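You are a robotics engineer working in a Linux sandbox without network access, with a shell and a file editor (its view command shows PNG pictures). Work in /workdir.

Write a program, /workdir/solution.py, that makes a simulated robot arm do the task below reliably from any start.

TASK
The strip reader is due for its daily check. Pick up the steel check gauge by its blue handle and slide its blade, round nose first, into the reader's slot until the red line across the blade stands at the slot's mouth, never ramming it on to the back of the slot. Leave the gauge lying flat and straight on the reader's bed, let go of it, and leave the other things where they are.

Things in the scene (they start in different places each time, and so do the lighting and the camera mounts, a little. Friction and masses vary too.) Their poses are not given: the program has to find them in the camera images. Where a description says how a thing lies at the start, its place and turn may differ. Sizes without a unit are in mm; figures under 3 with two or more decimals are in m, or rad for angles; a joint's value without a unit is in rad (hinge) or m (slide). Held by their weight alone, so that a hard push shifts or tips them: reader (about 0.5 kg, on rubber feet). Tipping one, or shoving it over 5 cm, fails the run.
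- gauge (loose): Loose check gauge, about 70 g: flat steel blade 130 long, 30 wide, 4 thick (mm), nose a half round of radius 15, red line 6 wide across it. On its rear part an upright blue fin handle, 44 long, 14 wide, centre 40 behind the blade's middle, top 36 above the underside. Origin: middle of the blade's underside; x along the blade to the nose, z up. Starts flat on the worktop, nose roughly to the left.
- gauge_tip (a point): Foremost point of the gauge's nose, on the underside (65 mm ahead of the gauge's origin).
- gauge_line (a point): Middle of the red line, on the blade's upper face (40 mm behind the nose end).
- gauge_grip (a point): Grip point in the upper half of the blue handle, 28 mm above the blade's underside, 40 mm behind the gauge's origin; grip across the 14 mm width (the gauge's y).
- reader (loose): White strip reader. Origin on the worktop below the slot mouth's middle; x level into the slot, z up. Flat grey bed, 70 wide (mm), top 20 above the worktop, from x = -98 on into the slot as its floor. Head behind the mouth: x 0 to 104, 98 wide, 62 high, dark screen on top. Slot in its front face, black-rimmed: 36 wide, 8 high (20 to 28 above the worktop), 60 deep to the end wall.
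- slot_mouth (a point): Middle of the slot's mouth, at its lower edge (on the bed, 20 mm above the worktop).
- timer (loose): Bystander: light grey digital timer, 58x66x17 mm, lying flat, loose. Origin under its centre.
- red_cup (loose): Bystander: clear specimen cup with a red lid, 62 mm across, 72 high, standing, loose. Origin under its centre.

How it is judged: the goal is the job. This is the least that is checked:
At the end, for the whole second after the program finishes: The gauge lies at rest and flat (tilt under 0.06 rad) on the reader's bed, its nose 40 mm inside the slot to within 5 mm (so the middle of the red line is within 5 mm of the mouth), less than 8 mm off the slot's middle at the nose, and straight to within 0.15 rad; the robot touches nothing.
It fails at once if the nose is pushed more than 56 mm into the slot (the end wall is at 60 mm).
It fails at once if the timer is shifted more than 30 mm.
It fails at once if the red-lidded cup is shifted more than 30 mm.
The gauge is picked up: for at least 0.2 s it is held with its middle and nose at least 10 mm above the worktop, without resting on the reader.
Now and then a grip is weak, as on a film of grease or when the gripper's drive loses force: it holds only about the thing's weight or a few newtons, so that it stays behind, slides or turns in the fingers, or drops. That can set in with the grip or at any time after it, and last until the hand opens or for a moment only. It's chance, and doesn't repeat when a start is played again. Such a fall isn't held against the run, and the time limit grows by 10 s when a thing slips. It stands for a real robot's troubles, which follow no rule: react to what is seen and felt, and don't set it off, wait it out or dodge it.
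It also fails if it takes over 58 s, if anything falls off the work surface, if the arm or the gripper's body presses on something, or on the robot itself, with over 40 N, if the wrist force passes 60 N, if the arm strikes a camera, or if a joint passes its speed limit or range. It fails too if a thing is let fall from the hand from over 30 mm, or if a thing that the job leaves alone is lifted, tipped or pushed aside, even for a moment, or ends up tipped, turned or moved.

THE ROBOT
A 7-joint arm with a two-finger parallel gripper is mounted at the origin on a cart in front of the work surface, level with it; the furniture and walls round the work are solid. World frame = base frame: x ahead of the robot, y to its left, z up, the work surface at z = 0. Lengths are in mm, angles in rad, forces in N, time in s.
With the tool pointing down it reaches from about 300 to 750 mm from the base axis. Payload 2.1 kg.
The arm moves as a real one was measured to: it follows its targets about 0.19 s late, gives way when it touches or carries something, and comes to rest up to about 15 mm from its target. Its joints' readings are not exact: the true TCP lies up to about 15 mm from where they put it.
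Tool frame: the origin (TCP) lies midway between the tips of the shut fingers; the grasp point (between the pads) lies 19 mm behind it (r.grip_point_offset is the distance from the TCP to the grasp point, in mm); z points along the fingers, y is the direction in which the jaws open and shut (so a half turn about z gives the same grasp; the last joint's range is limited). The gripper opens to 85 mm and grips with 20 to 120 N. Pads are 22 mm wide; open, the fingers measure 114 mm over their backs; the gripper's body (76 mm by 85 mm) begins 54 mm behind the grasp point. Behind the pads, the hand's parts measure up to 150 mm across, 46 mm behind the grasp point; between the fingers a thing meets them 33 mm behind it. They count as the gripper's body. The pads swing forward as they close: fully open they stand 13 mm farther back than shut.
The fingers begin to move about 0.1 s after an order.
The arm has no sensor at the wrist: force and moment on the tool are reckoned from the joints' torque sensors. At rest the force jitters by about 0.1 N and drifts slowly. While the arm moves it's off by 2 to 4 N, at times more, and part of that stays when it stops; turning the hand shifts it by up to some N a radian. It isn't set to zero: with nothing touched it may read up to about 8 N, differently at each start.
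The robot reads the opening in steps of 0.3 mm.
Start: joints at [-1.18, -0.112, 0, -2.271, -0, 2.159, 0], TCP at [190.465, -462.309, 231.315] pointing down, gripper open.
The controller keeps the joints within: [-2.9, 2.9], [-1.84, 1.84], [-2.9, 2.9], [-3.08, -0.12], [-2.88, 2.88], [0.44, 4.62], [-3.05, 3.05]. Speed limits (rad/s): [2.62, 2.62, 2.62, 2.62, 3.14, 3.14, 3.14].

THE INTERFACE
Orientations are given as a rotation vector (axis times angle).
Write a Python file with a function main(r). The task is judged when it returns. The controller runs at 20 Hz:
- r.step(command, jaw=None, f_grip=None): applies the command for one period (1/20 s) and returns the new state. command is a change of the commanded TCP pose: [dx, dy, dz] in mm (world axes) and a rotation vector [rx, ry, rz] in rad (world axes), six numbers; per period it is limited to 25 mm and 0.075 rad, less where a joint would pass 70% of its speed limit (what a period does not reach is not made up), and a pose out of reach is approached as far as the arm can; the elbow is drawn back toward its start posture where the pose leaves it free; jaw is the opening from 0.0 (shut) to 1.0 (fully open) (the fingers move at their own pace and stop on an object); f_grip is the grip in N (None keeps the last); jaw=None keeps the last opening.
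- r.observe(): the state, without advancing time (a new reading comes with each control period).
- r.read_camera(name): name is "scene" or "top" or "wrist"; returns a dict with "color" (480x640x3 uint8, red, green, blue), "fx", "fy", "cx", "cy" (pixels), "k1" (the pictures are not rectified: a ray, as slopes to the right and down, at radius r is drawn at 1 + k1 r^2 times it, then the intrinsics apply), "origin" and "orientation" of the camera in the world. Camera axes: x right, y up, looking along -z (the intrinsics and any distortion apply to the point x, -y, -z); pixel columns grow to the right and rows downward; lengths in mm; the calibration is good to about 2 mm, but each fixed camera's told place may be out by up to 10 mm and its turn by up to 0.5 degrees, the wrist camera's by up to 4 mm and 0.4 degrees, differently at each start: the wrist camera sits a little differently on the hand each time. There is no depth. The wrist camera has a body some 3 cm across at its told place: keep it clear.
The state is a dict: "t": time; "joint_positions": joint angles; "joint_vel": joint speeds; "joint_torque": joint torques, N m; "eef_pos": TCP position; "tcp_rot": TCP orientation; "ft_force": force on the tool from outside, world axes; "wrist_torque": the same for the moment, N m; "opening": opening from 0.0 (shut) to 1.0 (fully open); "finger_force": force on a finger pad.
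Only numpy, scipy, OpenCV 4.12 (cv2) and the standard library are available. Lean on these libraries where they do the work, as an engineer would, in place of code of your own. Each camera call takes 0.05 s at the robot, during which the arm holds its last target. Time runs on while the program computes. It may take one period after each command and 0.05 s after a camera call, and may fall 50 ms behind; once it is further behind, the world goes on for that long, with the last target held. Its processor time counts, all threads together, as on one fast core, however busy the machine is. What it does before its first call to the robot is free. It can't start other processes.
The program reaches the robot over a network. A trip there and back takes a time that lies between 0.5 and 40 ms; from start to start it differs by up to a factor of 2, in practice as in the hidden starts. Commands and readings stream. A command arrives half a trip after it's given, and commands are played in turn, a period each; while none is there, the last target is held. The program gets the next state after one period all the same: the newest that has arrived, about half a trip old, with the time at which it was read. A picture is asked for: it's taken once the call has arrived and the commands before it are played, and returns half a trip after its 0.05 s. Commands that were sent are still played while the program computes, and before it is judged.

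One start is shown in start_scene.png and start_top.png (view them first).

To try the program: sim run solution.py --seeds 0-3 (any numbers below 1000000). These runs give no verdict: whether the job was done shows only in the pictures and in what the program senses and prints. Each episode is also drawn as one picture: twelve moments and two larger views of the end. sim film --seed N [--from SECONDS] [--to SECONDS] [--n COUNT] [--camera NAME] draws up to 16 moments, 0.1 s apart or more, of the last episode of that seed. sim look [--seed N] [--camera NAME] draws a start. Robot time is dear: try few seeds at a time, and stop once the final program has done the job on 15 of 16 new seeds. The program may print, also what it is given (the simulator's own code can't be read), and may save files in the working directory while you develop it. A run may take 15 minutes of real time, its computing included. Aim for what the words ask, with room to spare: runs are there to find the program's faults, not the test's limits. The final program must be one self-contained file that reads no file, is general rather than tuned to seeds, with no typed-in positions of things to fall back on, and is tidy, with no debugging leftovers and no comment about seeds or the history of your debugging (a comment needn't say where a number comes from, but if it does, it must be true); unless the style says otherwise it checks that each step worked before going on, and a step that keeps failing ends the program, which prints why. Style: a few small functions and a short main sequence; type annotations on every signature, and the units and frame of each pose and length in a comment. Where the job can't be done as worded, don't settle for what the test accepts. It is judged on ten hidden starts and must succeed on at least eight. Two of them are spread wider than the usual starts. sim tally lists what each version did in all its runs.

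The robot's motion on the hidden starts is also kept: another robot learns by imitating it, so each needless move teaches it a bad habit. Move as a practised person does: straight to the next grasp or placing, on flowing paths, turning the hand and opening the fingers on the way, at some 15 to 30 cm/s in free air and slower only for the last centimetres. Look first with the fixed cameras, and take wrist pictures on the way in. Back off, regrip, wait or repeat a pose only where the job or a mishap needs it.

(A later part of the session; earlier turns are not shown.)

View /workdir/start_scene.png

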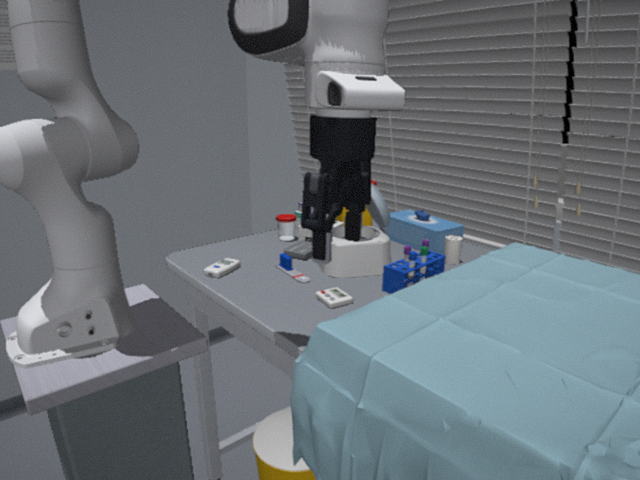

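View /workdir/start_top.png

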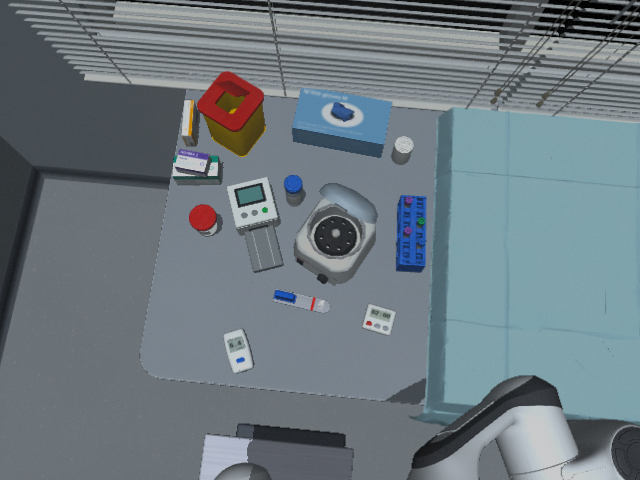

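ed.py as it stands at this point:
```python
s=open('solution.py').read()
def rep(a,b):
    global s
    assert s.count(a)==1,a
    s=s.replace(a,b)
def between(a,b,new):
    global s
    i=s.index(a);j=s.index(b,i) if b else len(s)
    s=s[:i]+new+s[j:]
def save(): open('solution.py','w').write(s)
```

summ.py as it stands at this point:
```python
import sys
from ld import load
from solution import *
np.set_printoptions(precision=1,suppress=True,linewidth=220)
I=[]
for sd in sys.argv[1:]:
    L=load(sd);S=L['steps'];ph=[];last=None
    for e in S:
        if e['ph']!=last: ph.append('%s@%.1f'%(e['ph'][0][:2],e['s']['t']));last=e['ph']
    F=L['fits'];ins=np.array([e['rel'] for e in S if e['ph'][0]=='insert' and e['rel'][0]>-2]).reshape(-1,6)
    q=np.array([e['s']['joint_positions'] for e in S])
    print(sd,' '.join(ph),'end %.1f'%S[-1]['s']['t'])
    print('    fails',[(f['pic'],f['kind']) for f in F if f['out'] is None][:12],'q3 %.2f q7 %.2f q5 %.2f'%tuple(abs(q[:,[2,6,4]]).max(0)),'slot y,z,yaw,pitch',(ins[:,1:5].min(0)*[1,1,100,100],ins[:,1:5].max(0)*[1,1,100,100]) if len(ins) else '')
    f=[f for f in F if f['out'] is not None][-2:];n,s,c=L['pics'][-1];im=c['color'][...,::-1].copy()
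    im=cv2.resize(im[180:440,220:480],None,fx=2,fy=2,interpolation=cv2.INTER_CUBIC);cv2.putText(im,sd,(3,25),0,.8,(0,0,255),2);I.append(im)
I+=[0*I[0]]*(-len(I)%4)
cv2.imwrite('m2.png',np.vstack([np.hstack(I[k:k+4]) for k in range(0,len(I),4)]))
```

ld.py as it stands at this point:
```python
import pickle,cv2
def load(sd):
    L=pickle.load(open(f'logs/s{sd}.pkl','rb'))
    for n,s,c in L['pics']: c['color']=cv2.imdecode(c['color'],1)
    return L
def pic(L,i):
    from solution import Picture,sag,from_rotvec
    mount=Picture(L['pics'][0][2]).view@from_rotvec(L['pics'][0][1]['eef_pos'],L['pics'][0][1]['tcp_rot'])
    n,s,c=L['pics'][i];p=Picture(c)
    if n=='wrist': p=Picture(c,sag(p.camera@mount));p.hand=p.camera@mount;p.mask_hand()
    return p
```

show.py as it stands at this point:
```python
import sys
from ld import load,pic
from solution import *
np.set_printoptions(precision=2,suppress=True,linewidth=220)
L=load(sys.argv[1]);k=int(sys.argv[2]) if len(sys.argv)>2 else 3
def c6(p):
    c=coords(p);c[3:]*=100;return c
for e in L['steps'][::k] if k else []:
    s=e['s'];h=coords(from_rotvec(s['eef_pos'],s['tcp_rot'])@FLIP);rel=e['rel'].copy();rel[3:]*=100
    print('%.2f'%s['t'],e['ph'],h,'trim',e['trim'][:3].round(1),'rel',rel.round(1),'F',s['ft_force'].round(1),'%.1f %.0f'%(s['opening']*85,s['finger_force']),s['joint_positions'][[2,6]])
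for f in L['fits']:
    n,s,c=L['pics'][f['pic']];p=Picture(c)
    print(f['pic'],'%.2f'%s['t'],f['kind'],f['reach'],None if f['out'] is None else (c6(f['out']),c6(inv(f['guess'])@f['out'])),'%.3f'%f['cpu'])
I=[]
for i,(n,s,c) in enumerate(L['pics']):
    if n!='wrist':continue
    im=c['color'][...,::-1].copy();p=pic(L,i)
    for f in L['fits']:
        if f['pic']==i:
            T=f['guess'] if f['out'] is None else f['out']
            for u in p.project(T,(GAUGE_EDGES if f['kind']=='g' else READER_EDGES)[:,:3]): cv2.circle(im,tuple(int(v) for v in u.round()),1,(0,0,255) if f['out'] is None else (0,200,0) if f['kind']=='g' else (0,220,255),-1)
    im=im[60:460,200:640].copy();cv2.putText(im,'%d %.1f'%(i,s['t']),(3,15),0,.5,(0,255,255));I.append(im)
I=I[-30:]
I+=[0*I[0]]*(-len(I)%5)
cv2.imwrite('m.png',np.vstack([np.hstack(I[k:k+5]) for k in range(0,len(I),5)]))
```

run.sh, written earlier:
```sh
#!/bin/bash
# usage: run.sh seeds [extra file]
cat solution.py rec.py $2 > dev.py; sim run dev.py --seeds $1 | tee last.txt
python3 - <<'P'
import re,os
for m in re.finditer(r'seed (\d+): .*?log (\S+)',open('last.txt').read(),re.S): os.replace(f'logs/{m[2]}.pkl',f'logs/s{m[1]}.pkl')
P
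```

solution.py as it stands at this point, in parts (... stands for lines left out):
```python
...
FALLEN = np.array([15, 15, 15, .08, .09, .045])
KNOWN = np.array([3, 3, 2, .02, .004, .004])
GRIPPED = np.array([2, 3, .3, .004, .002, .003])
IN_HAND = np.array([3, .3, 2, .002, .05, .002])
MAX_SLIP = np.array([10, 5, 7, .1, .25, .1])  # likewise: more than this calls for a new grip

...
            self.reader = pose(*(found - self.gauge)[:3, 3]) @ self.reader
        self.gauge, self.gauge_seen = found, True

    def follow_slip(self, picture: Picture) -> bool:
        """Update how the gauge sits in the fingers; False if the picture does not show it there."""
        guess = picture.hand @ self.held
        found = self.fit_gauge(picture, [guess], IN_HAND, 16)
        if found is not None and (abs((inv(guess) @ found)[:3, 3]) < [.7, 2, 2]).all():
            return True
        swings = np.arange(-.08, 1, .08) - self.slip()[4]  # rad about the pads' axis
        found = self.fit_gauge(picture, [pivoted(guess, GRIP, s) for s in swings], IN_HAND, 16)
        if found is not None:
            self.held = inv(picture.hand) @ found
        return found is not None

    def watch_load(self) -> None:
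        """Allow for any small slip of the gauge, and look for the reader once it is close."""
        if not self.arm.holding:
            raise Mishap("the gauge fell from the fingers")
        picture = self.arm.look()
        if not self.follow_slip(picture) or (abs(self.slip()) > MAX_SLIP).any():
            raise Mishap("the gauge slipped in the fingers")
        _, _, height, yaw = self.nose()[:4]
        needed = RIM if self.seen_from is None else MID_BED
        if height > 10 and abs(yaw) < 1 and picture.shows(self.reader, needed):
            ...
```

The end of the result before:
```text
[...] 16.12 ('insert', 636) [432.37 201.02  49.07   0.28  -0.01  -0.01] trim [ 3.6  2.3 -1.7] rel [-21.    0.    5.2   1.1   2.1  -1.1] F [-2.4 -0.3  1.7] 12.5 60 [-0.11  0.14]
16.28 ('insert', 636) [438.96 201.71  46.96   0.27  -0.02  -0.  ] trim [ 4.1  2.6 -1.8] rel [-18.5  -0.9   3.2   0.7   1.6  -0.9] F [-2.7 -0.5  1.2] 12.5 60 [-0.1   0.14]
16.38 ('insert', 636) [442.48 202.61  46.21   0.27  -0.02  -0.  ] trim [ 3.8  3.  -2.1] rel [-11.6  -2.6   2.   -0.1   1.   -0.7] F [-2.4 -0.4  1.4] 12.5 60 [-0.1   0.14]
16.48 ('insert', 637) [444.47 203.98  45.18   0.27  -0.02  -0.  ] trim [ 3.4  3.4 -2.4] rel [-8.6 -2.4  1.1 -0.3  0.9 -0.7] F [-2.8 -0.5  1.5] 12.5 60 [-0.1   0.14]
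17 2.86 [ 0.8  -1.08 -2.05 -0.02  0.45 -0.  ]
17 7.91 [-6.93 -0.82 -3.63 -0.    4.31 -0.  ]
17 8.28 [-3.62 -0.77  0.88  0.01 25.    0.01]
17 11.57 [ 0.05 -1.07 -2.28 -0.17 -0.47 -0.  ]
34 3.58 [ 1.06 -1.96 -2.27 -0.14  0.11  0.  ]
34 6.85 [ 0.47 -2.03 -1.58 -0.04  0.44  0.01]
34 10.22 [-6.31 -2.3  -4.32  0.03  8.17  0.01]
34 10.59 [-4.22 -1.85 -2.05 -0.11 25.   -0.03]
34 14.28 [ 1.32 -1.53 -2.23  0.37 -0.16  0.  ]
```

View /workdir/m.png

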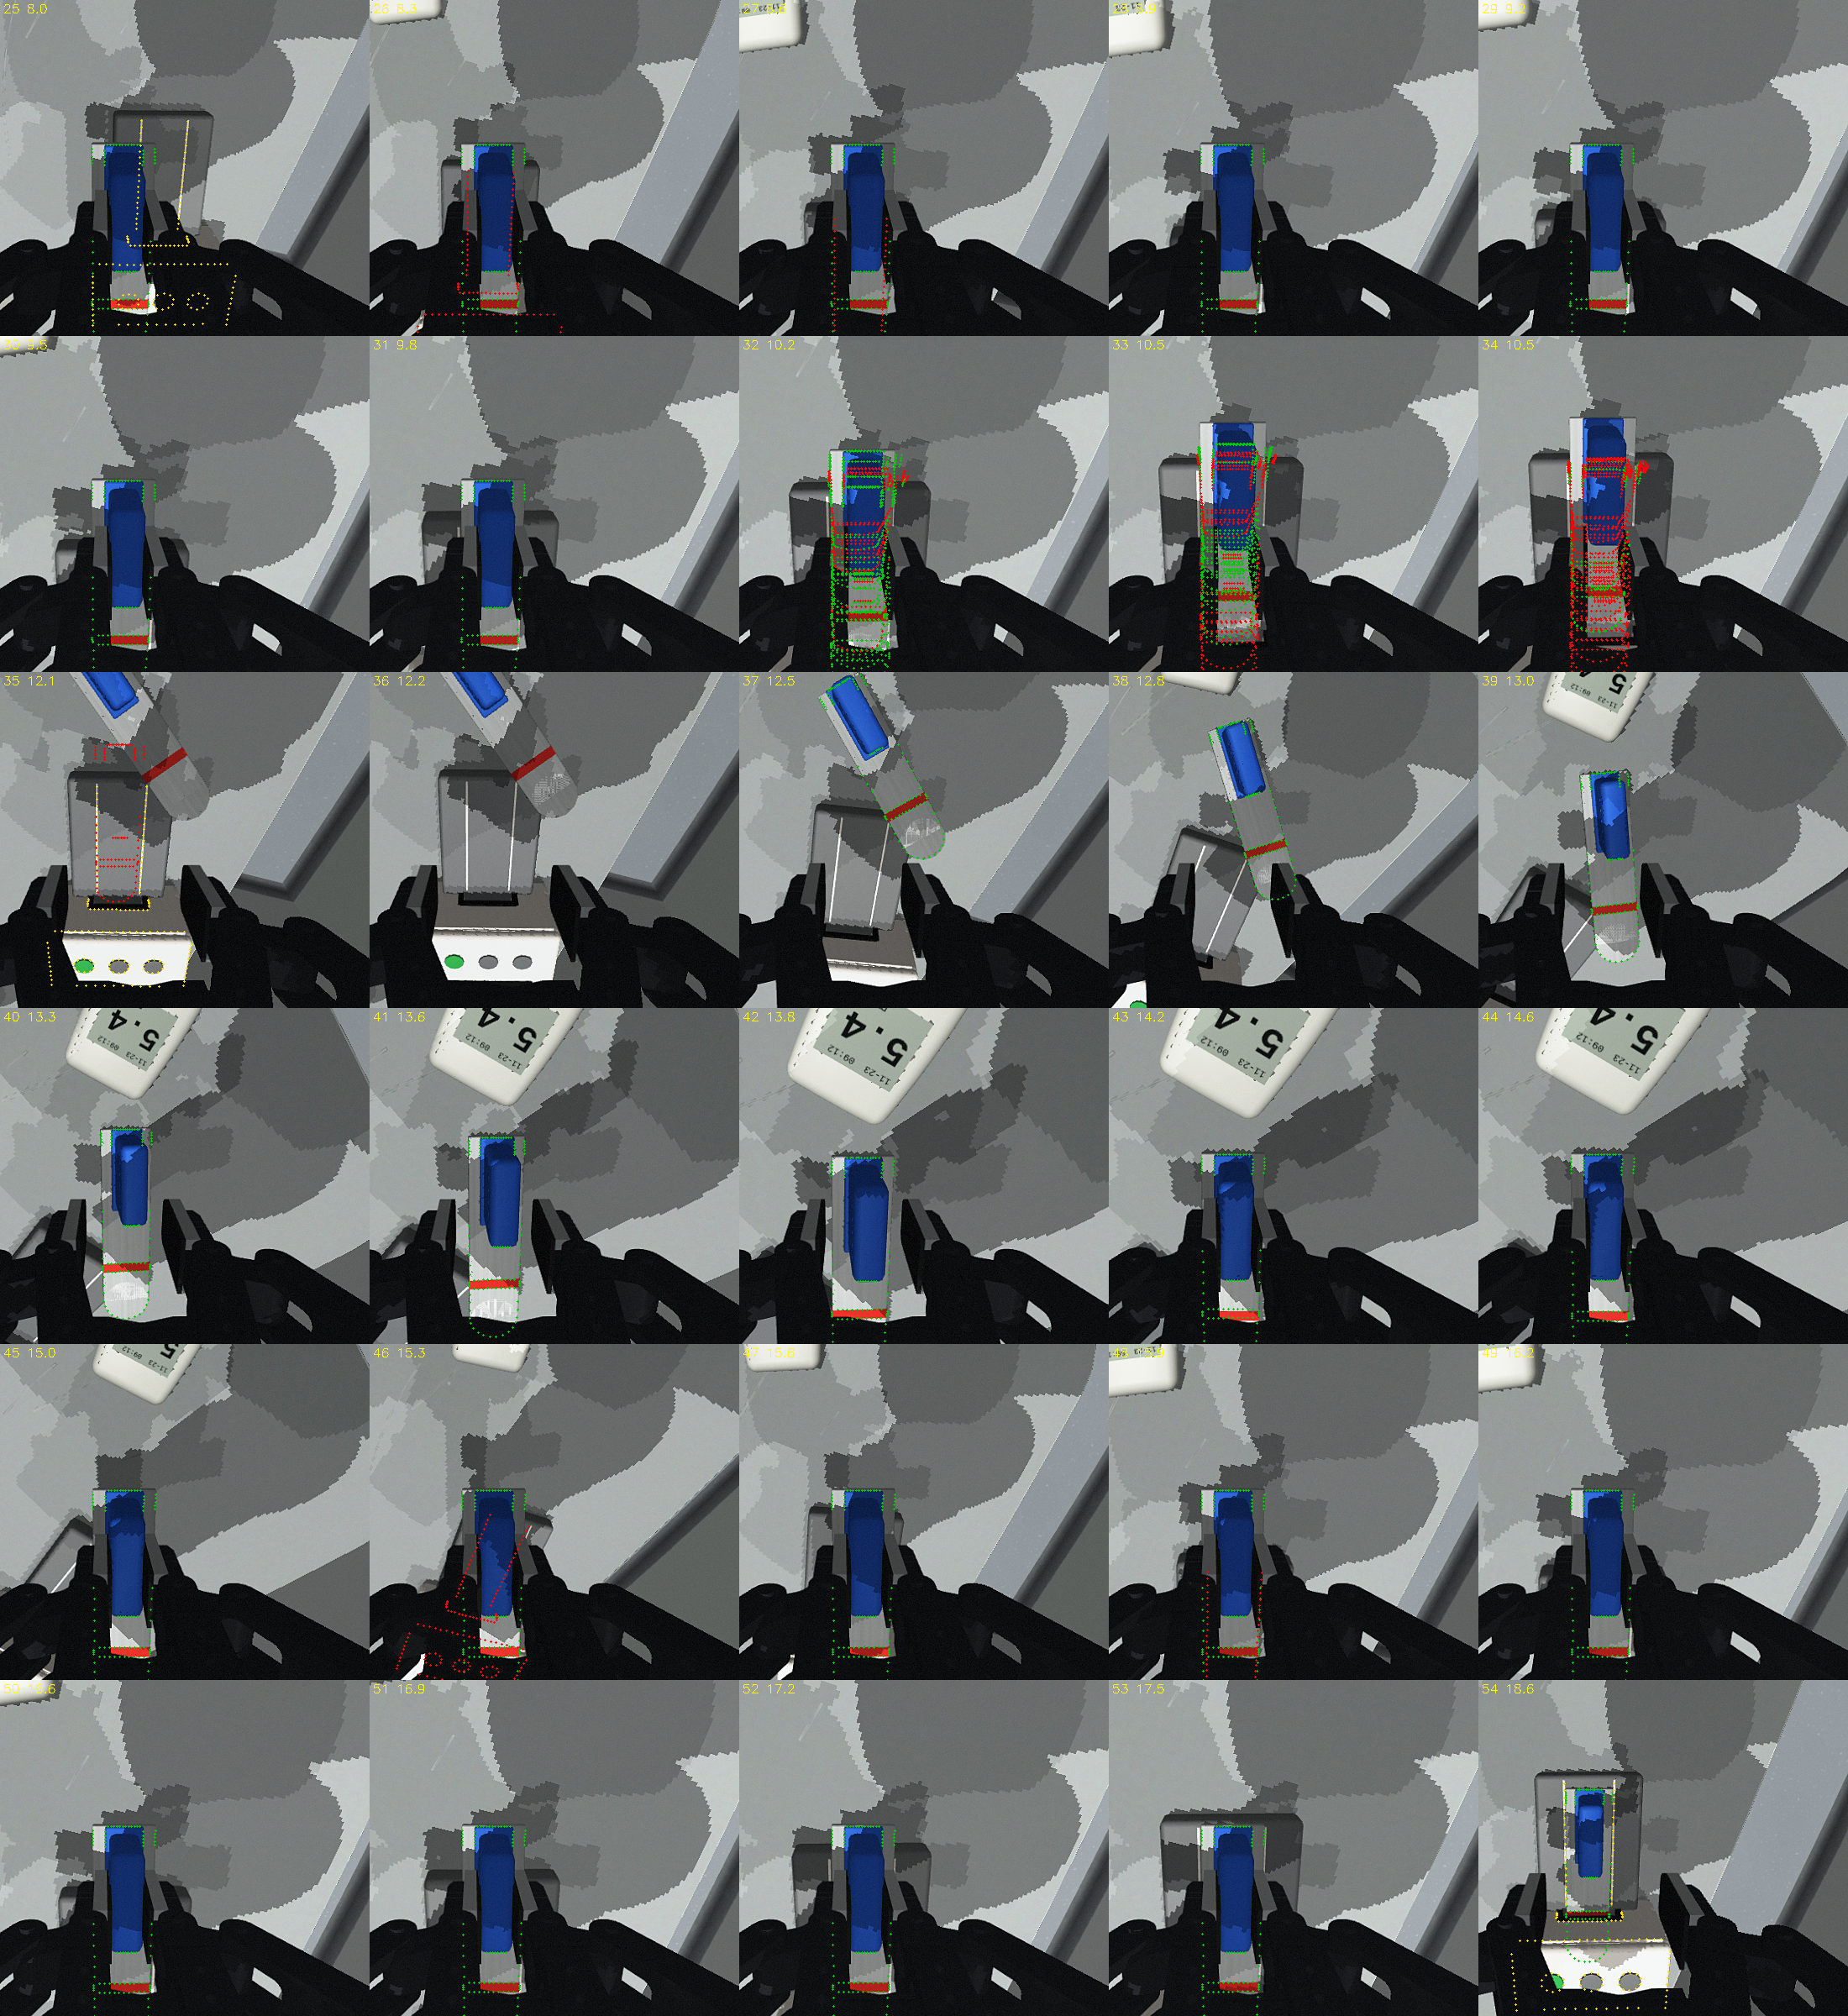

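```bash
cd /workdir && cat > e5.py <<'P'
from ed import *
between("    def follow_slip(","    def watch_load",'''    def follow_slip(self, picture: Picture) -> bool:
        """Update how the gauge sits in the fingers; False if the picture does not show it there.

        On the bed it can only stay behind; in the air it swings about the pads' axis.
        """
        guess = picture.hand @ self.held
        spread = SLID if self.on_bed() else SWUNG
        found = self.fit_gauge(picture, [guess], spread, 16)
        if found is not None and (abs((inv(guess) @ found)[:3, 3]) < [.7, 2, 2]).all():
            return True
        if spread is SLID:
            guesses = [guess @ pose(-behind) for behind in (0, 6, 12, 18)]
        else:
            guesses = [pivoted(guess, GRIP, a - self.slip()[4]) for a in np.arange(-.08, 1, .08)]
        found = self.fit_gauge(picture, guesses, spread, 16)
        if found is not None:
            self.held = inv(picture.hand) @ found
        return found is not None

''')
rep("IN_HAND = np.array([3, .3, 2, .002, .05, .002])","SLID = np.array([3, .3, .3, .002, .002, .002])\nSWUNG = np.array([3, .3, 2, .002, .05, .002])")
open('solution.py','w').write(__import__('ed').s)
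P
python3 e5.py
sed -i 's/13.86/13.97/; s/<1.45/<1.3/' i1.py
cat > i2.py <<'P'

_ST={}
def _inject(s,ph,j,c,jaw,f):
    # falsify the reader's estimate by 9 mm sideways at the first insertion
    if ph[0]=='insert' and not _ST: _ST['a']=1; j.reader=j.reader@pose(y=0,z=7.5)
    return c,jaw,f
P
./run.sh 41,44 i1.py; ./run.sh 27 i2.py; python3 summ.py 41 44 27
cat > slips.py <<'P'
import sys
from ld import *
from solution import *
np.set_printoptions(precision=2,suppress=True,linewidth=200)
for sd in sys.argv[1:]:
    L=load(sd);g=pose(*GRIP)@FLIP@pose(z=19);last=None
    for e in L['steps']:
        if e['held'] is not None and (last is None or not np.allclose(e['held'],last)):
            print(sd,round(e['s']['t'],2),e['ph'][0],coords(pose(*-GRIP)@g@e['held']@pose(*GRIP))*[1,1,1,100,100,100]);last=e['held']
P
python3 slips.py 41 44 27
```

```text
seed 41: ran (27.3 s, 0.38 s of it while the program computed)
  peaks (forces smoothed over 0.04 s; joint_speed as a share of its limit): {'wrist_N': 14.16, 'joint_speed': 0.57}
  printed:
    Attempt 1: the gauge slipped in the fingers
    Attempt 2: the gauge slipped in the fingers
    Attempt 3: the gauge slipped in the fingers
    Done: the nose is 42.0 mm in, 1.2 mm off the middle and turned -0.006 rad
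    log 1974_-785
seed 44: ran (27.46 s, 0.28 s of it while the program computed)
  peaks (forces smoothed over 0.04 s; joint_speed as a share of its limit): {'wrist_N': 15.7, 'joint_speed': 0.46}
  printed:
    Attempt 1: the gauge slipped in the fingers
    Attempt 2: the hand met something
    Attempt 3: the hand met something
    Attempt 4: the hand met something
    Attempt 5: the hand met something
    Attempt 6: the hand met something
    Stopped: every attempt went wrong
    log 2233_-799
seed 41 drawn, picture: /workdir/pics/film_30_41.png
seed 44 drawn, picture: /workdir/pics/film_30_44.png
2 run
seed 27: ran (22.03 s, 0.38 s of it while the program computed)
  peaks (forces smoothed over 0.04 s; joint_speed as a share of its limit): {'wrist_N': 7.59, 'joint_speed': 0.45}
  printed:
    Attempt 1: the blade caught in the slot
    Attempt 2: the nose is 39.5 mm in, 4.7 mm off the middle and turned 0.036 rad
    Done: the nose is 41.9 mm in, 0.3 mm off the middle and turned -0.009 rad
    log 2099_-715
seed 27 drawn, picture: /workdir/pics/film_31_27.png
1 run
41 pi@0.2 pi@1.9 pi@3.3 ca@3.7 ca@4.1 la@5.0 la@5.2 la@5.3 re@7.4 re@7.7 pi@8.6 pi@8.6 pi@10.2 ca@10.6 ca@10.9 ca@13.3 ca@14.4 ca@14.9 in@15.7 in@16.3 re@17.2 re@17.4 pi@18.2 pi@18.2 pi@19.9 in@20.3 in@20.3 re@20.9 re@21.1 pi@21.9 pi@21.9 pi@23.6 in@24.0 in@24.0 re@24.7 re@24.9 end 25.6
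    fails [(12, 'g'), (12, 'g'), (12, 'g'), (12, 'g'), (12, 'g'), (12, 'g'), (12, 'g'), (12, 'g'), (12, 'g'), (13, 'g'), (13, 'g'), (13, 'g')] q3 0.32 q7 3.02 q5 0.34 slot y,z,yaw,pitch (array([ 0. ,  0.3, -0. , -1.1]), array([3. , 1.9, 3.7, 0.2]))
44 pi@0.2 pi@2.7 pi@3.9 ca@4.2 ca@4.6 ca@5.4 la@5.7 la@5.9 la@7.0 la@8.9 re@9.2 re@9.4 pi@10.2 pi@10.3 re@13.3 re@13.3 pi@14.1 pi@14.2 re@16.4 re@16.4 pi@17.2 pi@17.3 re@19.6 re@19.6 pi@20.4 pi@20.5 re@22.7 re@22.7 pi@23.5 pi@23.6 end 25.9
    fails [(11, 'g'), (11, 'g'), (11, 'g'), (11, 'g'), (11, 'g'), (11, 'g'), (12, 'g'), (13, 'g'), (13, 'g'), (13, 'g'), (13, 'g'), (13, 'g')] q3 0.18 q7 2.70 q5 0.29 slot y,z,yaw,pitch 
27 pi@0.2 pi@2.6 pi@3.7 ca@4.1 ca@4.5 ca@5.5 ca@6.7 ca@7.2 in@8.0 in@8.3 re@9.0 re@9.2 pi@10.0 pi@10.0 pi@11.3 ca@11.7 ca@12.1 ca@12.1 ca@12.2 ca@12.5 in@13.3 in@13.9 re@15.1 re@15.3 re@16.0 re@16.1 pi@16.2 pi@16.2 pi@18.1 in@18.5 in@18.5 re@19.4 re@19.6 end 20.4
    fails [(8, 'g'), (8, 'g'), (8, 'g'), (8, 'g'), (8, 'g'), (8, 'g'), (8, 'g'), (8, 'g'), (20, 'r'), (34, 'r'), (42, 'r')] q3 0.66 q7 2.27 q5 0.36 slot y,z,yaw,pitch (array([-0.5, -1.9, -1.6, -1.3]), array([7.3, 1.4, 0.2, 1. ]))
41 3.71 carry [-0.06 -0.41 -2.56  0.02  0.01  0.  ]
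41 4.95 lay_down [ -2.01  -0.54 -10.9    0.05   7.3    0.  ]
41 10.57 carry [-0.78 -0.49 -2.44  0.33 -0.08  0.01]
41 20.28 insert [ 1.18 -0.48 -2.05  0.12 -0.01 -0.  ]
41 23.97 insert [ 0.63 -0.64 -2.26  0.07  0.14 -0.  ]
44 4.25 carry [ 2.52 -3.02 -1.99  0.51  0.19 -0.  ]
44 5.5 carry [ 3.79 -2.91 -4.13  0.52 10.82 -0.  ]
44 5.66 lay_down [ 1.29 -2.7  -5.1   0.47 40.67 -0.02]
44 6.97 lay_down [ 2.16 -3.1  -8.89  0.55 25.    0.04]
27 4.08 carry [ 0.64  2.09 -1.23 -0.2   0.02 -0.  ]
27 4.77 carry [ 0.76  1.86 -2.22 -0.08  6.17  0.01]
27 11.71 carry [ 1.51  2.   -3.1  -0.14 -0.6  -0.01]
27 18.46 insert [ 1.53  2.   -1.76 -0.19 -0.24 -0.  ]
```

View /workdir/pics/film_30_44.png

```bash
cd /workdir && python3 show.py 44 3 | grep "^[0-9.]* (" | awk '$1>5.2&&$1<14.5' | cut -c1-200;  python3 show.py 44 0 | awk '$2>8&&$2<15' | cut -c1-200; python3 show.py 27 2 | grep "^[0-9.]* (" | awk '$1>7.9&&$1<9.3 || $1>13.2&&$1<15.4' | cut -c1-200;
```

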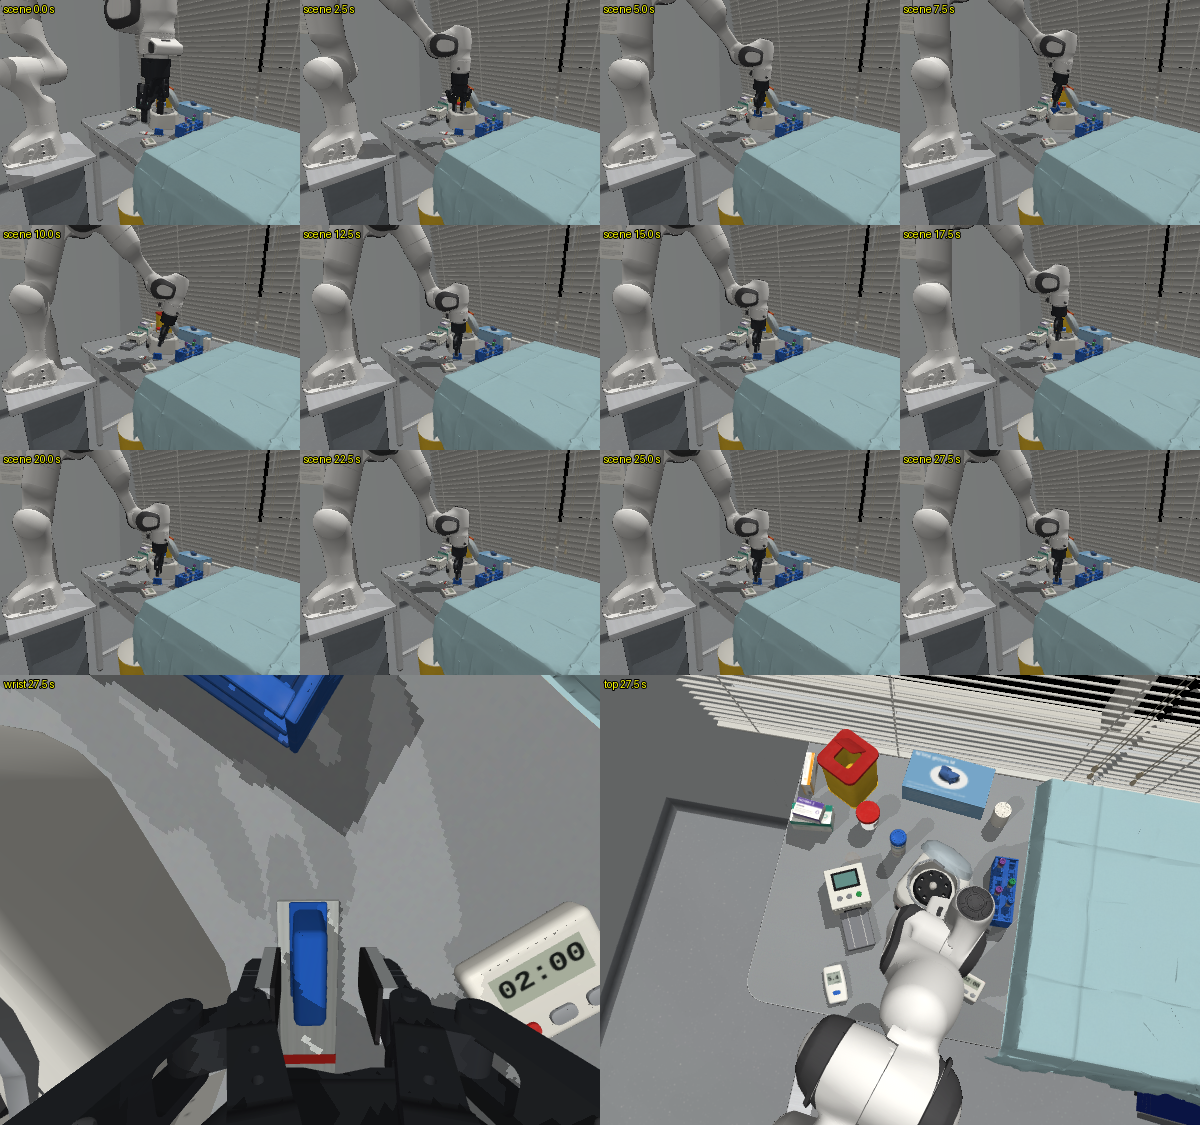

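```text
5.23 ('carry', 615) [ 501.2  -123.46  121.12    1.83   -0.13   -0.02] trim [-2.6  0.1  1.6] rel [-102.8  -92.7   90.   143.8  -12.9   -0.2] F [-1.3 -5.1 -0.8] 12.5 61 [ 0.13 -2.23]
5.38 ('carry', 617) [ 503.88 -107.38  121.09    1.66   -0.17   -0.01] trim [-3.2  0.7  2.3] rel [-79.1 -84.5  93.7 128.9 -16.4   0.6] F [-0.4 -7.2 -0.2] 14.0 1 [ 0.13 -2.08]
5.66 ('lay_down', 687) [503.66 -70.4  120.14   1.36  -0.2    0.01] trim [-4.4  0.6  3. ] rel [-49.7 -79.7  50.8 104.3  21.    2.8] F [-2.8 -4.6 -1. ] 12.2 60 [ 0.14 -1.78]
5.81 ('lay_down', 687) [502.46 -57.86 123.2    1.22  -0.19   0.01] trim [-5.3  0.   4. ] rel [-26.6 -72.6  51.   84.5  21.8   2.4] F [-3.3 -3.8 -1.5] 12.2 60 [ 0.15 -1.62]
5.96 ('lay_down', 688) [504.82 -53.35 139.99   1.08  -0.19   0.01] trim [-5.8  0.1  5. ] rel [-13.  -76.   61.9  68.5  22.3   3.2] F [-1.5 -2.5 -1.6] 12.2 60 [ 0.15 -1.47]
6.11 ('lay_down', 688) [503.86 -62.47 164.56   1.09  -0.17  -0.02] trim [-7.4  0.6  4.8] rel [ -8.7 -86.6  85.9  63.5  22.8   0.4] F [-2.  -3.8 -0.5] 12.2 60 [ 0.14 -1.44]
6.26 ('lay_down', 688) [497.23 -76.85 181.52   1.17  -0.11  -0.02] trim [-7.2  0.8  4.2] rel [-26.4 -92.6 100.9  69.6  28.3   0.1] F [-3.4 -2.  -0.6] 12.2 60 [ 0.12 -1.46]
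6.41 ('lay_down', 688) [498.   -91.13 189.21   1.32  -0.05  -0.03] trim [-5.9  0.   3.5] rel [-42.2 -98.9 106.1  82.4  34.3  -0.9] F [-3.2 -3.1  0. ] 12.2 60 [ 0.12 -1.57]
6.56 ('lay_down', 688) [ 497.28 -107.67  189.97    1.5    -0.01   -0.03] trim [-4.7 -1.4  2.3] rel [ -62.1 -104.5  105.4   99.9   38.2   -1. ] F [-1.1 -2.4 -0. ] 12.2 60 [ 0.1  -1.74]
6.71 ('lay_down', 688) [ 497.37 -124.21  187.56    1.69    0.01   -0.02] trim [-3.5 -2.3  1.2] rel [ -84.4 -112.5  101.6  119.3   40.3   -0.5] F [-1.5 -3.5 -0.6] 12.2 60 [ 0.07 -1.94]
6.86 ('lay_down', 688) [ 498.04 -139.76  185.95    1.88    0.01   -0.02] trim [-2.4 -2.7  0.9] rel [-106.5 -121.9   98.8  138.7   41.     0. ] F [-1.7 -2.5 -1. ] 12.2 60 [ 0.05 -2.15]
7.08 ('lay_down', 699) [ 498.02 -157.03  185.05    2.07    0.02   -0.01] trim [-1.8 -2.5  1. ] rel [-131.8 -127.5  108.2  160.2   25.4    0. ] F [ 0.1 -2.8 -0.9] 12.2 60 [ 0.03 -2.37]
7.22 ('lay_down', 699) [ 488.6  -155.13  177.04    2.14   -0.03    0.01] trim [-0.7 -2.4  1.3] rel [-147.8 -125.8  105.5  168.6   22.8    1.7] F [-1.5 -3.8  0. ] 12.2 60 [ 0.03 -2.46]
7.38 ('lay_down', 699) [ 482.99 -148.44  165.72    2.18   -0.09    0.01] trim [ 1.4 -3.2  1.9] rel [-157.4 -114.1  100.8  173.6   16.6    2. ] F [-1.3 -5.  -0. ] 12.2 60 [ 0.03 -2.53]
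7.53 ('lay_down', 699) [ 481.49 -147.07  153.74    2.19   -0.15    0.  ] trim [ 2.8 -3.5  1.9] rel [-160.6 -107.8   96.   175.3   10.     1.6] F [-0.6 -4.9  1.6] 12.2 60 [ 0.02 -2.59]
7.67 ('lay_down', 699) [ 483.1  -147.33  139.12    2.19   -0.19   -0.  ] trim [ 3.3 -2.4  1.5] rel [-160.6 -107.2   87.3  175.6    5.1    1.1] F [ 0.4 -5.3 -0. ] 12.2 60 [ 0.02 -2.62]
7.83 ('lay_down', 699) [ 482.61 -145.32  124.46    2.19   -0.22   -0.  ] trim [ 3.2 -1.1  1.9] rel [-160.  -105.2   75.3  175.7    2.     0.9] F [ 0.1 -5.3 -0. ] 12.2 60 [ 0.02 -2.63]
7.97 ('lay_down', 699) [ 480.79 -143.22  113.44    2.19   -0.24    0.  ] trim [ 3.5 -0.9  2.7] rel [-161.  -101.8   65.5  175.9   -0.4    1.3] F [ 0.5 -4.7 -0.3] 12.2 60 [ 0.02 -2.64]
8.12 ('lay_down', 699) [ 481.9  -143.53  103.73    2.19   -0.25   -0.  ] trim [ 4.3 -1.2  2.7] rel [-161.4 -100.6   57.   175.9   -1.4    1.2] F [ 0.3 -4.6  1.1] 12.2 60 [ 0.02 -2.65]
8.28 ('lay_down', 699) [ 484.17 -144.62   92.44    2.19   -0.24   -0.  ] trim [ 4.3 -1.2  1.7] rel [-159.3 -102.7   45.9  175.8   -1.1    0.8] F [ 0.3 -4.3  0.1] 12.2 60 [ 0.02 -2.66]
8.43 ('lay_down', 699) [ 485.4  -147.13   80.8     2.19   -0.24   -0.01] trim [ 4.  -1.   0.8] rel [-159.1 -104.5   33.7  175.7   -1.     0.6] F [ 1.1 -5.8  9.6] 12.2 61 [ 0.02 -2.67]
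8.57 ('lay_down', 699) [ 487.09 -150.36   77.49    2.19   -0.25   -0.01] trim [ 4.  -1.  -0.8] rel [-158.5 -108.2   28.1  175.5   -1.2    0.1] F [-0.6 -3.5  8.3] 12.2 61 [ 0.02 -2.68]
8.72 ('lay_down', 699) [ 490.45 -154.83   71.02    2.19   -0.24   -0.01] trim [ 4.7 -1.8 -4.7] rel [-157.8 -112.3   23.5  175.4   -1.2   -0.2] F [-1.  -4.2  8.1] 12.2 61 [ 0.02 -2.68]
8.88 ('lay_down', 700) [ 495.11 -161.21   58.49    2.19   -0.24   -0.02] trim [ 5.4 -2.5 -9. ] rel [-156.1 -119.8   12.   175.3   -0.6   -0.5] F [ 0.4 -4.5  6.6] 12.2 62 [ 0.02 -2.69]
9.03 ('lay_down', 700) [ 498.24 -165.19   44.31    2.19   -0.24   -0.01] trim [  5.6  -2.6 -11.8] rel [-154.9 -125.7   -2.6  175.    -0.5   -0.4] F [ 1.2 -4.9  6.7] 12.2 62 [ 0.02 -2.7 ]
9.18 ('lay_down', 700) [ 500.24 -166.8    35.4     2.19   -0.24   -0.01] trim [  5.6  -2.6 -12.8] rel [-153.9 -128.4  -13.7  175.1   -0.7   -0.2] F [ 0.  -4.7  6.9] 12.2 63 [ 0.02 -2.7 ]
9.32 ('release', 655) [ 501.19 -167.3    32.58    2.19   -0.24   -0.01] trim [  5.3  -2.7 -12.9] rel [-153.7 -129.   -15.8  175.1   -0.8   -0.2] F [-1.5 -3.3  1.4] 17.1 0 [ 0.02 -2.7 ]
9.47 ('release', 657) [ 502.05 -166.99   27.91    2.19   -0.24   -0.01] trim [  4.8  -2.7 -12.3] rel [-153.7 -129.   -15.8  175.1   -0.8   -0.2] F [ 0.  -4.6  0.1] 39.0 0 [ 0.02 -2.7 ]
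9.62 ('release', 657) [ 500.66 -170.32   27.5     2.19   -0.24   -0.01] trim [ 4.4 -2.4 -9.5] rel [-153.7 -129.   -15.8  175.1   -0.8   -0.2] F [-0.4 -4.3 -0.8] 49.9 0 [ 0.02 -2.7 ]
9.78 ('release', 657) [ 505.79 -169.56   39.81    2.19   -0.23   -0.02] trim [ 3.4 -1.  -5.2] rel [-153.7 -129.   -15.8  175.1   -0.8   -0.2] F [-1.  -4.5 -2.3] 49.9 0 [ 0.03 -2.7 ]
9.93 ('release', 657) [ 506.73 -166.28   67.76    2.2    -0.24   -0.03] trim [ 0.8 -0.3 -1. ] rel [-153.7 -129.   -15.8  175.1   -0.8   -0.2] F [-0.7 -4.3 -1.2] 49.9 0 [ 0.03 -2.7 ]
10.07 ('release', 657) [ 506.97 -165.93   96.89    2.2    -0.23   -0.03] trim [-2.1 -0.4  1. ] rel [-153.7 -129.   -15.8  175.1   -0.8   -0.2] F [-0.2 -6.1  0.8] 49.9 0 [ 0.03 -2.69]
10.28 ('pick', 581) [ 504.61 -165.66  112.49    2.2    -0.23   -0.03] trim [-4.8 -0.6  1. ] rel [-154.8 -122.5  -18.7  174.9   -0.4    0.1] F [-0.5 -4.9 -1.4] 49.9 0 [ 0.03 -2.68]
10.50 ('pick', 581) [ 500.97 -166.04  113.42    2.19   -0.2    -0.01] trim [-6.6 -0.5  1.2] rel [-155.  -122.2  -20.3  174.8   -0.2    0.7] F [-0.2 -4.7 -1.1] 34.1 0 [ 0.03 -2.65]
10.65 ('pick', 581) [ 502.68 -163.85  111.52    2.19   -0.14   -0.01] trim [-7.5  0.4  2. ] rel [-155.  -122.2  -20.3  174.8   -0.2    0.7] F [ 0.5 -4.4  0.9] 34.1 0 [ 0.04 -2.61]
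10.86 ('pick', 581) [ 497.49 -157.45   87.45    2.19   -0.05   -0.  ] trim [-8.8  1.   3.1] rel [-154.1 -122.2  -20.5  175.    -0.1    0.7] F [-0.1 -4.4  1.4] 34.1 0 [ 0.04 -2.54]
11.07 ('pick', 581) [ 492.78 -155.73   57.98    2.19   -0.01   -0.  ] trim [-7.5 -0.1  3.9] rel [-154.1 -121.3  -21.   174.9   -0.3    0.7] F [-1.  -3.4  1.7] 34.1 0 [ 0.04 -2.5 ]
11.28 ('pick', 581) [ 491.62 -158.21   35.68    2.19    0.      0.  ] trim [-5.  -1.2  2.9] rel [-153.8 -121.1  -20.5  175.    -0.6    0.7] F [-3.7 -5.7  2.4] 34.1 0 [ 0.03 -2.49]
11.43 ('pick', 581) [ 490.3  -160.86   29.13    2.19    0.      0.  ] trim [-1.9 -1.   1.2] rel [-153.8 -121.1  -20.5  175.    -0.6    0.7] F [-4.9 -6.4  3.6] 34.1 0 [ 0.02 -2.49]
11.65 ('pick', 581) [ 490.79 -161.07   29.5     2.19    0.      0.  ] trim [ 1.4 -0.1  0.4] rel [-153.5 -121.1  -19.3  175.    -0.1    0.6] F [-7.4 -6.8  1.6] 34.1 0 [ 0.02 -2.49]
11.86 ('pick', 581) [ 496.01 -162.24   37.13    2.19    0.02   -0.01] trim [4.  1.2 1.7] rel [-153.2 -121.3  -19.   175.     0.     0.5] F [-6.  -7.5  1.4] 34.1 0 [ 0.02 -2.49]
12.07 ('pick', 581) [ 497.97 -162.03   40.91    2.19    0.02   -0.01] trim [5.  2.7 3.5] rel [-153.5 -121.1  -19.   175.1   -0.     0.3] F [-6.2 -8.7  4.2] 34.1 0 [ 0.02 -2.49]
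12.22 ('pick', 581) [ 497.88 -162.03   40.74    2.19    0.02   -0.01] trim [5.7 4.3 3.4] rel [-153.5 -121.1  -19.   175.1   -0.     0.3] F [-6.2 -9.2  4.7] 34.1 0 [ 0.02 -2.48]
12.43 ('pick', 581) [ 495.69 -161.85   36.94    2.19    0.02   -0.  ] trim [6.7 5.7 0.4] rel [-153.6 -121.   -19.3  175.1    0.     0.3] F [ -6.8 -10.    6.1] 34.1 0 [ 0.02 -2.48]
12.65 ('pick', 581) [ 493.6  -162.6    31.79    2.19    0.01   -0.  ] trim [ 8.6  7.2 -3.1] rel [-153.7 -120.9  -19.5  175.1   -0.1    0.3] F [ -7.7 -10.8   8.2] 34.1 0 [ 0.01 -2.48]
12.86 ('pick', 581) [ 493.51 -162.76   31.3     2.19    0.01    0.  ] trim [10.9  9.  -5.3] rel [-153.4 -120.9  -19.3  175.1   -0.     0.3] F [ -7.4 -12.2   4. ] 34.1 0 [ 0.01 -2.48]
13.01 ('pick', 581) [ 493.63 -162.75   31.36    2.19    0.01    0.  ] trim [13.1 10.8 -5.5] rel [-153.4 -120.9  -19.3  175.1   -0.     0.3] F [ -9.  -12.7   3.3] 34.1 0 [ 0.01 -2.48]
13.22 ('pick', 581) [ 493.74 -162.74   31.42    2.19    0.01    0.  ] trim [15.3 12.7 -3.6] rel [-153.3 -121.   -19.2  175.1   -0.     0.2] F [-10.6 -13.2   2.9] 34.1 0 [ 0.01 -2.48]
13.38 ('release', 657) [ 492.34 -164.27   31.39    2.18    0.01    0.  ] trim [ 0.  0. -0.] rel [-153.3 -121.   -19.2  175.1   -0.     0.2] F [-8.1 -9.2  5. ] 38.7 0 [ 0.01 -2.48]
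13.53 ('release', 657) [ 490.06 -169.08   31.56    2.18    0.01    0.01] trim [1.3 1.8 0.4] rel [-153.3 -121.   -19.2  175.1   -0.     0.2] F [-5.7 -6.7  0.5] 49.9 0 [-0.   -2.49]
13.68 ('release', 657) [ 491.05 -167.1    40.79    2.18    0.01    0.01] trim [2.6 4.2 2.3] rel [-153.3 -121.   -19.2  175.1   -0.     0.2] F [-3.2 -6.7 -1.6] 49.9 0 [ 0.   -2.49]
13.82 ('release', 657) [ 498.44 -162.78   67.91    2.19    0.02   -0.  ] trim [2.5 5.5 4.8] rel [-153.3 -121.   -19.2  175.1   -0.     0.2] F [-1.3 -4.6 -0.2] 49.9 0 [ 0.01 -2.49]
13.97 ('release', 657) [ 500.39 -161.02   97.89    2.2     0.02   -0.  ] trim [-0.2  5.4  5.2] rel [-153.3 -121.   -19.2  175.1   -0.     0.2] F [-0.9 -3.9  1.8] 49.9 0 [ 0.01 -2.49]
14.18 ('pick', 581) [ 498.66 -160.7   114.76    2.19    0.03   -0.  ] trim [-3.   4.9  3.8] rel [-153.6 -120.9  -18.1  174.9   -0.7    0.5] F [-0.4 -4.3 -0.2] 49.9 0 [ 0.01 -2.49]
14.40 ('pick', 581) [ 496.97 -159.33  115.43    2.19    0.02   -0.  ] trim [-4.9  4.4  3.1] rel [-153.6 -120.9  -19.2  174.9   -0.5    0.4] F [-0.4 -4.7  0.4] 34.1 0 [ 0.01 -2.49]
14 10.18 g 50 (array([ 464.59, -123.58,    2.99,  218.88,   -0.38,    0.14]), array([ 6.61,  0.12, -2.67, -0.21,  0.38,  0.33])) 0.012
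15 10.45 g 50 (array([ 464.34, -123.44,    1.55,  218.84,   -0.18,    0.66]), array([ 0.26,  0.12, -1.44, -0.04,  0.2 ,  0.52])) 0.016
16 10.71 g 12 (array([ 465.21, -122.99,    1.36,  218.96,   -0.1 ,    0.66]), array([-0.14, -0.97, -0.19,  0.12,  0.08,  0.  ])) 0.008
17 10.97 g 12 (array([ 464.8 , -122.19,    0.78,  218.94,   -0.26,    0.69]), array([ 0.89, -0.13, -0.58, -0.02, -0.16,  0.03])) 0.012
18 11.23 g 12 (array([ 464.97, -121.85,    1.05,  218.99,   -0.59,    0.73]), array([ 0.18, -0.34,  0.28,  0.06, -0.33,  0.04])) 0.012
19 11.50 g 12 (array([ 465.25, -121.74,    2.57,  218.99,   -0.08,    0.64]), array([-0.06, -0.28,  1.53, -0.01,  0.51, -0.09])) 0.008
20 11.76 g 12 (array([ 465.62, -121.78,    2.99,  219.04,    0.02,    0.48]), array([-0.25, -0.28,  0.42,  0.04,  0.11, -0.16])) 0.008
21 12.03 g 12 (array([ 465.35, -121.67,    2.9 ,  219.13,   -0.  ,    0.35]), array([ 0.25,  0.16, -0.09,  0.09, -0.02, -0.13])) 0.012
22 12.28 g 12 (array([ 465.15, -121.63,    2.67,  219.05,    0.  ,    0.28]), array([ 0.15,  0.14, -0.23, -0.08,  0.  , -0.06])) 0.008
23 12.55 g 12 (array([ 465.06, -121.56,    2.34,  219.12,   -0.14,    0.34]), array([ 0.12,  0.03, -0.34,  0.07, -0.14,  0.06])) 0.012
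24 12.81 g 12 (array([ 465.34, -121.52,    2.67,  219.12,   -0.01,    0.28]), array([-0.14, -0.25,  0.33, -0.01,  0.14, -0.07])) 0.012
25 13.07 g 12 (array([ 465.46, -121.5 ,    2.71,  219.12,   -0.02,    0.24]), array([-0.05, -0.11,  0.04, -0.  , -0.01, -0.03])) 0.008
26 14.08 g 50 (array([ 465.01, -121.62,    3.34,  218.88,   -0.7 ,    0.45]), array([ 0.16,  0.44,  0.63, -0.23, -0.69,  0.21])) 0.016
27 14.35 g 50 (array([ 465.07, -121.64,    2.41,  218.9 ,   -0.51,    0.4 ]), array([-0.06, -0.04, -0.94,  0.02,  0.19, -0.05])) 0.020
28 14.61 g 12 (array([ 465.05, -121.65,    2.23,  218.95,   -0.5 ,    0.41]), array([ 0.  ,  0.03, -0.18,  0.05,  0.01,  0.01])) 0.007
29 14.88 g 12 (array([ 465.38, -121.83,    0.27,  218.98,   -0.07,    0.39]), array([-0.35, -0.18, -1.95,  0.04,  0.42, -0.02])) 0.008
7.92 ('carry', 620) [417.71 219.75  60.47   0.11  -0.07   0.01] trim [-3.2 -2.1  2.4] rel [-21.3  -3.6  33.2  -0.    0.6   0. ] F [-0.7  2.   0.8] 12.5 65 [0.26 0.47]
8.02 ('insert', 644) [416.36 219.25  51.5    0.11  -0.07   0.01] trim [-1.6 -1.   1.7] rel [-24.8  -5.    3.4  -0.4   1.9   0.2] F [-2.2  2.6  0.8] 12.5 65 [0.25 0.48]
8.12 ('insert', 644) [419.13 220.17  48.39   0.11  -0.07   0.01] trim [0.1 0.2 1.3] rel [-24.4  -4.9  -2.7  -0.3   2.    0.2] F [-3.   2.1  0.7] 12.5 65 [0.24 0.49]
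8.28 ('insert', 644) [428.11 224.03  49.97   0.11  -0.08   0.01] trim [0.9 1.  0.8] rel [-15.8  -2.5  -2.   -0.2   1.1   0.2] F [-1.8  2.8  0.1] 12.5 65 [0.22 0.49]
8.38 ('insert', 645) [431.73 225.47  50.84   0.11  -0.08   0.01] trim [0.8 1.3 0. ] rel [-10.6  -0.9  -0.2  -0.3   0.5   0.4] F [-1.9  1.4  0.6] 12.5 65 [0.21 0.49]
8.55 ('insert', 645) [436.88 226.28  50.99   0.11  -0.09   0.01] trim [ 0.8  1.4 -0.6] rel [-8.  -0.6  0.2 -0.4  0.3  0.5] F [-2.4  0.9  0.1] 12.5 65 [0.2  0.49]
8.65 ('insert', 645) [441.49 227.37  51.37   0.1   -0.09   0.01] trim [ 0.8  1.3 -1. ] rel [-1.6 -0.5  0.9 -0.8 -0.2  0.6] F [-3.   1.3 -0.1] 12.5 65 [0.19 0.49]
8.75 ('insert', 645) [445.29 227.96  51.17   0.1   -0.09   0.01] trim [ 0.8  1.2 -1.3] rel [ 3.5 -0.2  1.4 -1.1 -0.5  0.7] F [-5.   1.8  0.3] 12.5 65 [0.19 0.49]
8.92 ('insert', 645) [450.1  228.65  49.85   0.1   -0.08   0.01] trim [ 1.3  1.  -1.4] rel [ 7.8 -0.3 -1.  -1.2  0.5  0.2] F [-5.6  1.1 -0.2] 12.5 65 [0.18 0.49]
9.02 ('release', 655) [455.16 229.23  49.82   0.1   -0.08   0.01] trim [0. 0. 0.] rel [11.5 -0.1 -1.7 -1.1  0.6  0.1] F [-5.   2.1 -0.6] 12.5 65 [0.17 0.48]
9.12 ('release', 655) [460.01 229.05  49.5    0.1   -0.08   0.01] trim [-1.1 -0.1 -0. ] rel [11.5 -0.1 -1.7 -1.1  0.6  0.1] F [-0.8  2.8  0.8] 17.4 0 [0.17 0.48]
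9.22 ('release', 657) [458.08 228.49  48.2    0.1   -0.08   0.01] trim [-2.9 -0.   0.1] rel [11.5 -0.1 -1.7 -1.1  0.6  0.1] F [-1.1  2.3  1.8] 32.0 0 [0.16 0.48]
13.28 ('carry', 620) [423.23 219.    65.06   0.12  -0.     0.  ] trim [ 1.6  2.9 11. ] rel [-25.2  -3.3  21.5  -0.1   1.9  -0.6] F [-0.5  3.2 -6. ] 12.8 59 [0.06 0.36]
13.38 ('insert', 644) [423.18 219.19  59.33   0.12   0.     0.  ] trim [ 3.3  3.8 10.8] rel [-24.8  -2.7   6.6  -0.1   1.9  -0.4] F [-1.3  2.4 -5.8] 12.8 59 [0.06 0.36]
13.47 ('insert', 644) [424.28 219.55  57.28   0.12  -0.     0.  ] trim [ 5.   4.6 10.7] rel [-24.7  -2.5   2.8  -0.1   2.   -0.3] F [-2.1  2.5 -4.4] 12.8 59 [0.06 0.36]
13.63 ('insert', 644) [431.36 221.22  57.42   0.12  -0.01   0.01] trim [ 6.3  5.3 10.5] rel [-19.   -1.8   2.6  -0.1   1.4  -0.1] F [-1.5  3.  -5.7] 12.8 59 [0.06 0.36]
13.73 ('insert', 644) [435.61 222.04  57.21   0.12  -0.01   0.01] trim [7.1 5.7 9.9] rel [-14.1  -1.3   3.1  -0.1   1.1   0. ] F [-2.1  3.5 -5.2] 12.8 59 [0.05 0.36]
13.90 ('insert', 644) [438.9  222.63  54.86   0.12  -0.01   0.01] trim [7.7 6.1 9.3] rel [-10.7  -1.2   2.3  -0.1   0.9   0.1] F [-2.3  2.9 -5.3] 12.8 59 [0.05 0.35]
14.00 ('insert', 645) [439.88 223.16  53.95   0.12  -0.01   0.01] trim [8.3 6.3 8.9] rel [-8.4 -0.8 -0.4 -0.1  1.1  0.1] F [-2.3  3.1 -4.1] 12.8 59 [0.05 0.35]
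14.10 ('insert', 645) [441.85 223.9   54.57   0.12  -0.01   0.01] trim [8.9 6.5 8.6] rel [-7.1 -0.4 -0.4 -0.1  1.   0.1] F [-1.9  3.3 -5.5] 12.8 59 [0.05 0.35]
14.26 ('insert', 645) [448.85 225.14  55.09   0.12  -0.02   0.01] trim [9.2 6.5 8. ] rel [-1.   0.4  1.1 -0.1  0.4  0.3] F [-2.2  3.  -5.5] 12.8 59 [0.05 0.35]
14.36 ('insert', 645) [454.21 225.86  54.61   0.12  -0.02   0.01] trim [9.  6.4 7.6] rel [ 4.1  0.5  1.1 -0.1  0.1  0.4] F [-1.   3.3 -5.2] 12.8 59 [0.04 0.35]
14.53 ('insert', 645) [464.44 227.58  53.43   0.12  -0.03   0.01] trim [8.8 6.2 7.3] rel [ 9.9  0.6  0.6 -0.1 -0.2  0.5] F [-1.1  2.8 -6.1] 12.8 59 [0.04 0.34]
14.62 ('insert', 645) [469.82 228.61  52.76   0.12  -0.03   0.01] trim [8.2 5.9 7.4] rel [20.2  1.3 -0.1 -0.1 -0.8  0.6] F [-0.8  3.6 -5.9] 12.8 59 [0.03 0.34]
14.72 ('insert', 645) [474.34 229.09  52.52   0.12  -0.03   0.01] trim [7.7 5.5 7.7] rel [25.   1.6 -0.8 -0.  -0.8  0.6] F [-1.5  4.1 -5.8] 12.8 59 [0.03 0.33]
14.89 ('insert', 645) [482.6  230.04  53.31   0.12  -0.02   0.01] trim [7.4 5.1 7.8] rel [33.2  1.5 -0.9  0.  -0.4  0.3] F [-1.6  4.7 -5.7] 12.8 59 [0.03 0.33]
14.99 ('insert', 645) [485.76 230.47  53.1    0.12  -0.02   0.01] trim [6.9 4.7 7.9] rel [37.4  1.5 -0.9  0.  -0.4  0.3] F [-1.8  4.1 -5.6] 12.8 59 [0.03 0.33]
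15.09 ('release', 655) [486.89 230.55  52.59   0.12  -0.02   0.01] trim [6.6 4.3 8. ] rel [39.4  1.6 -1.6  0.1 -0.3  0.2] F [-2.9  3.6 -4.6] 12.8 59 [0.02 0.33]
15.19 ('release', 655) [487.94 230.88  53.3    0.12  -0.02   0.01] trim [6.4 3.9 8.2] rel [39.4  1.6 -1.6  0.1 -0.3  0.2] F [-3.3  3.1 -1.2] 17.4 0 [0.02 0.33]
15.29 ('release', 657) [492.16 232.75  56.39   0.12  -0.03   0.01] trim [5.9 3.4 8.1] rel [39.4  1.6 -1.6  0.1 -0.3  0.2] F [-2.2  3.6 -0.6] 32.0 0 [0.02 0.33]
15.39 ('release', 657) [494.58 233.86  58.2    0.12  -0.03   0.01] trim [4.5 2.6 7.2] rel [39.4  1.6 -1.6  0.1 -0.3  0.2] F [-2.2  3.2 -1.2] 46.9 0 [0.02 0.33]
```

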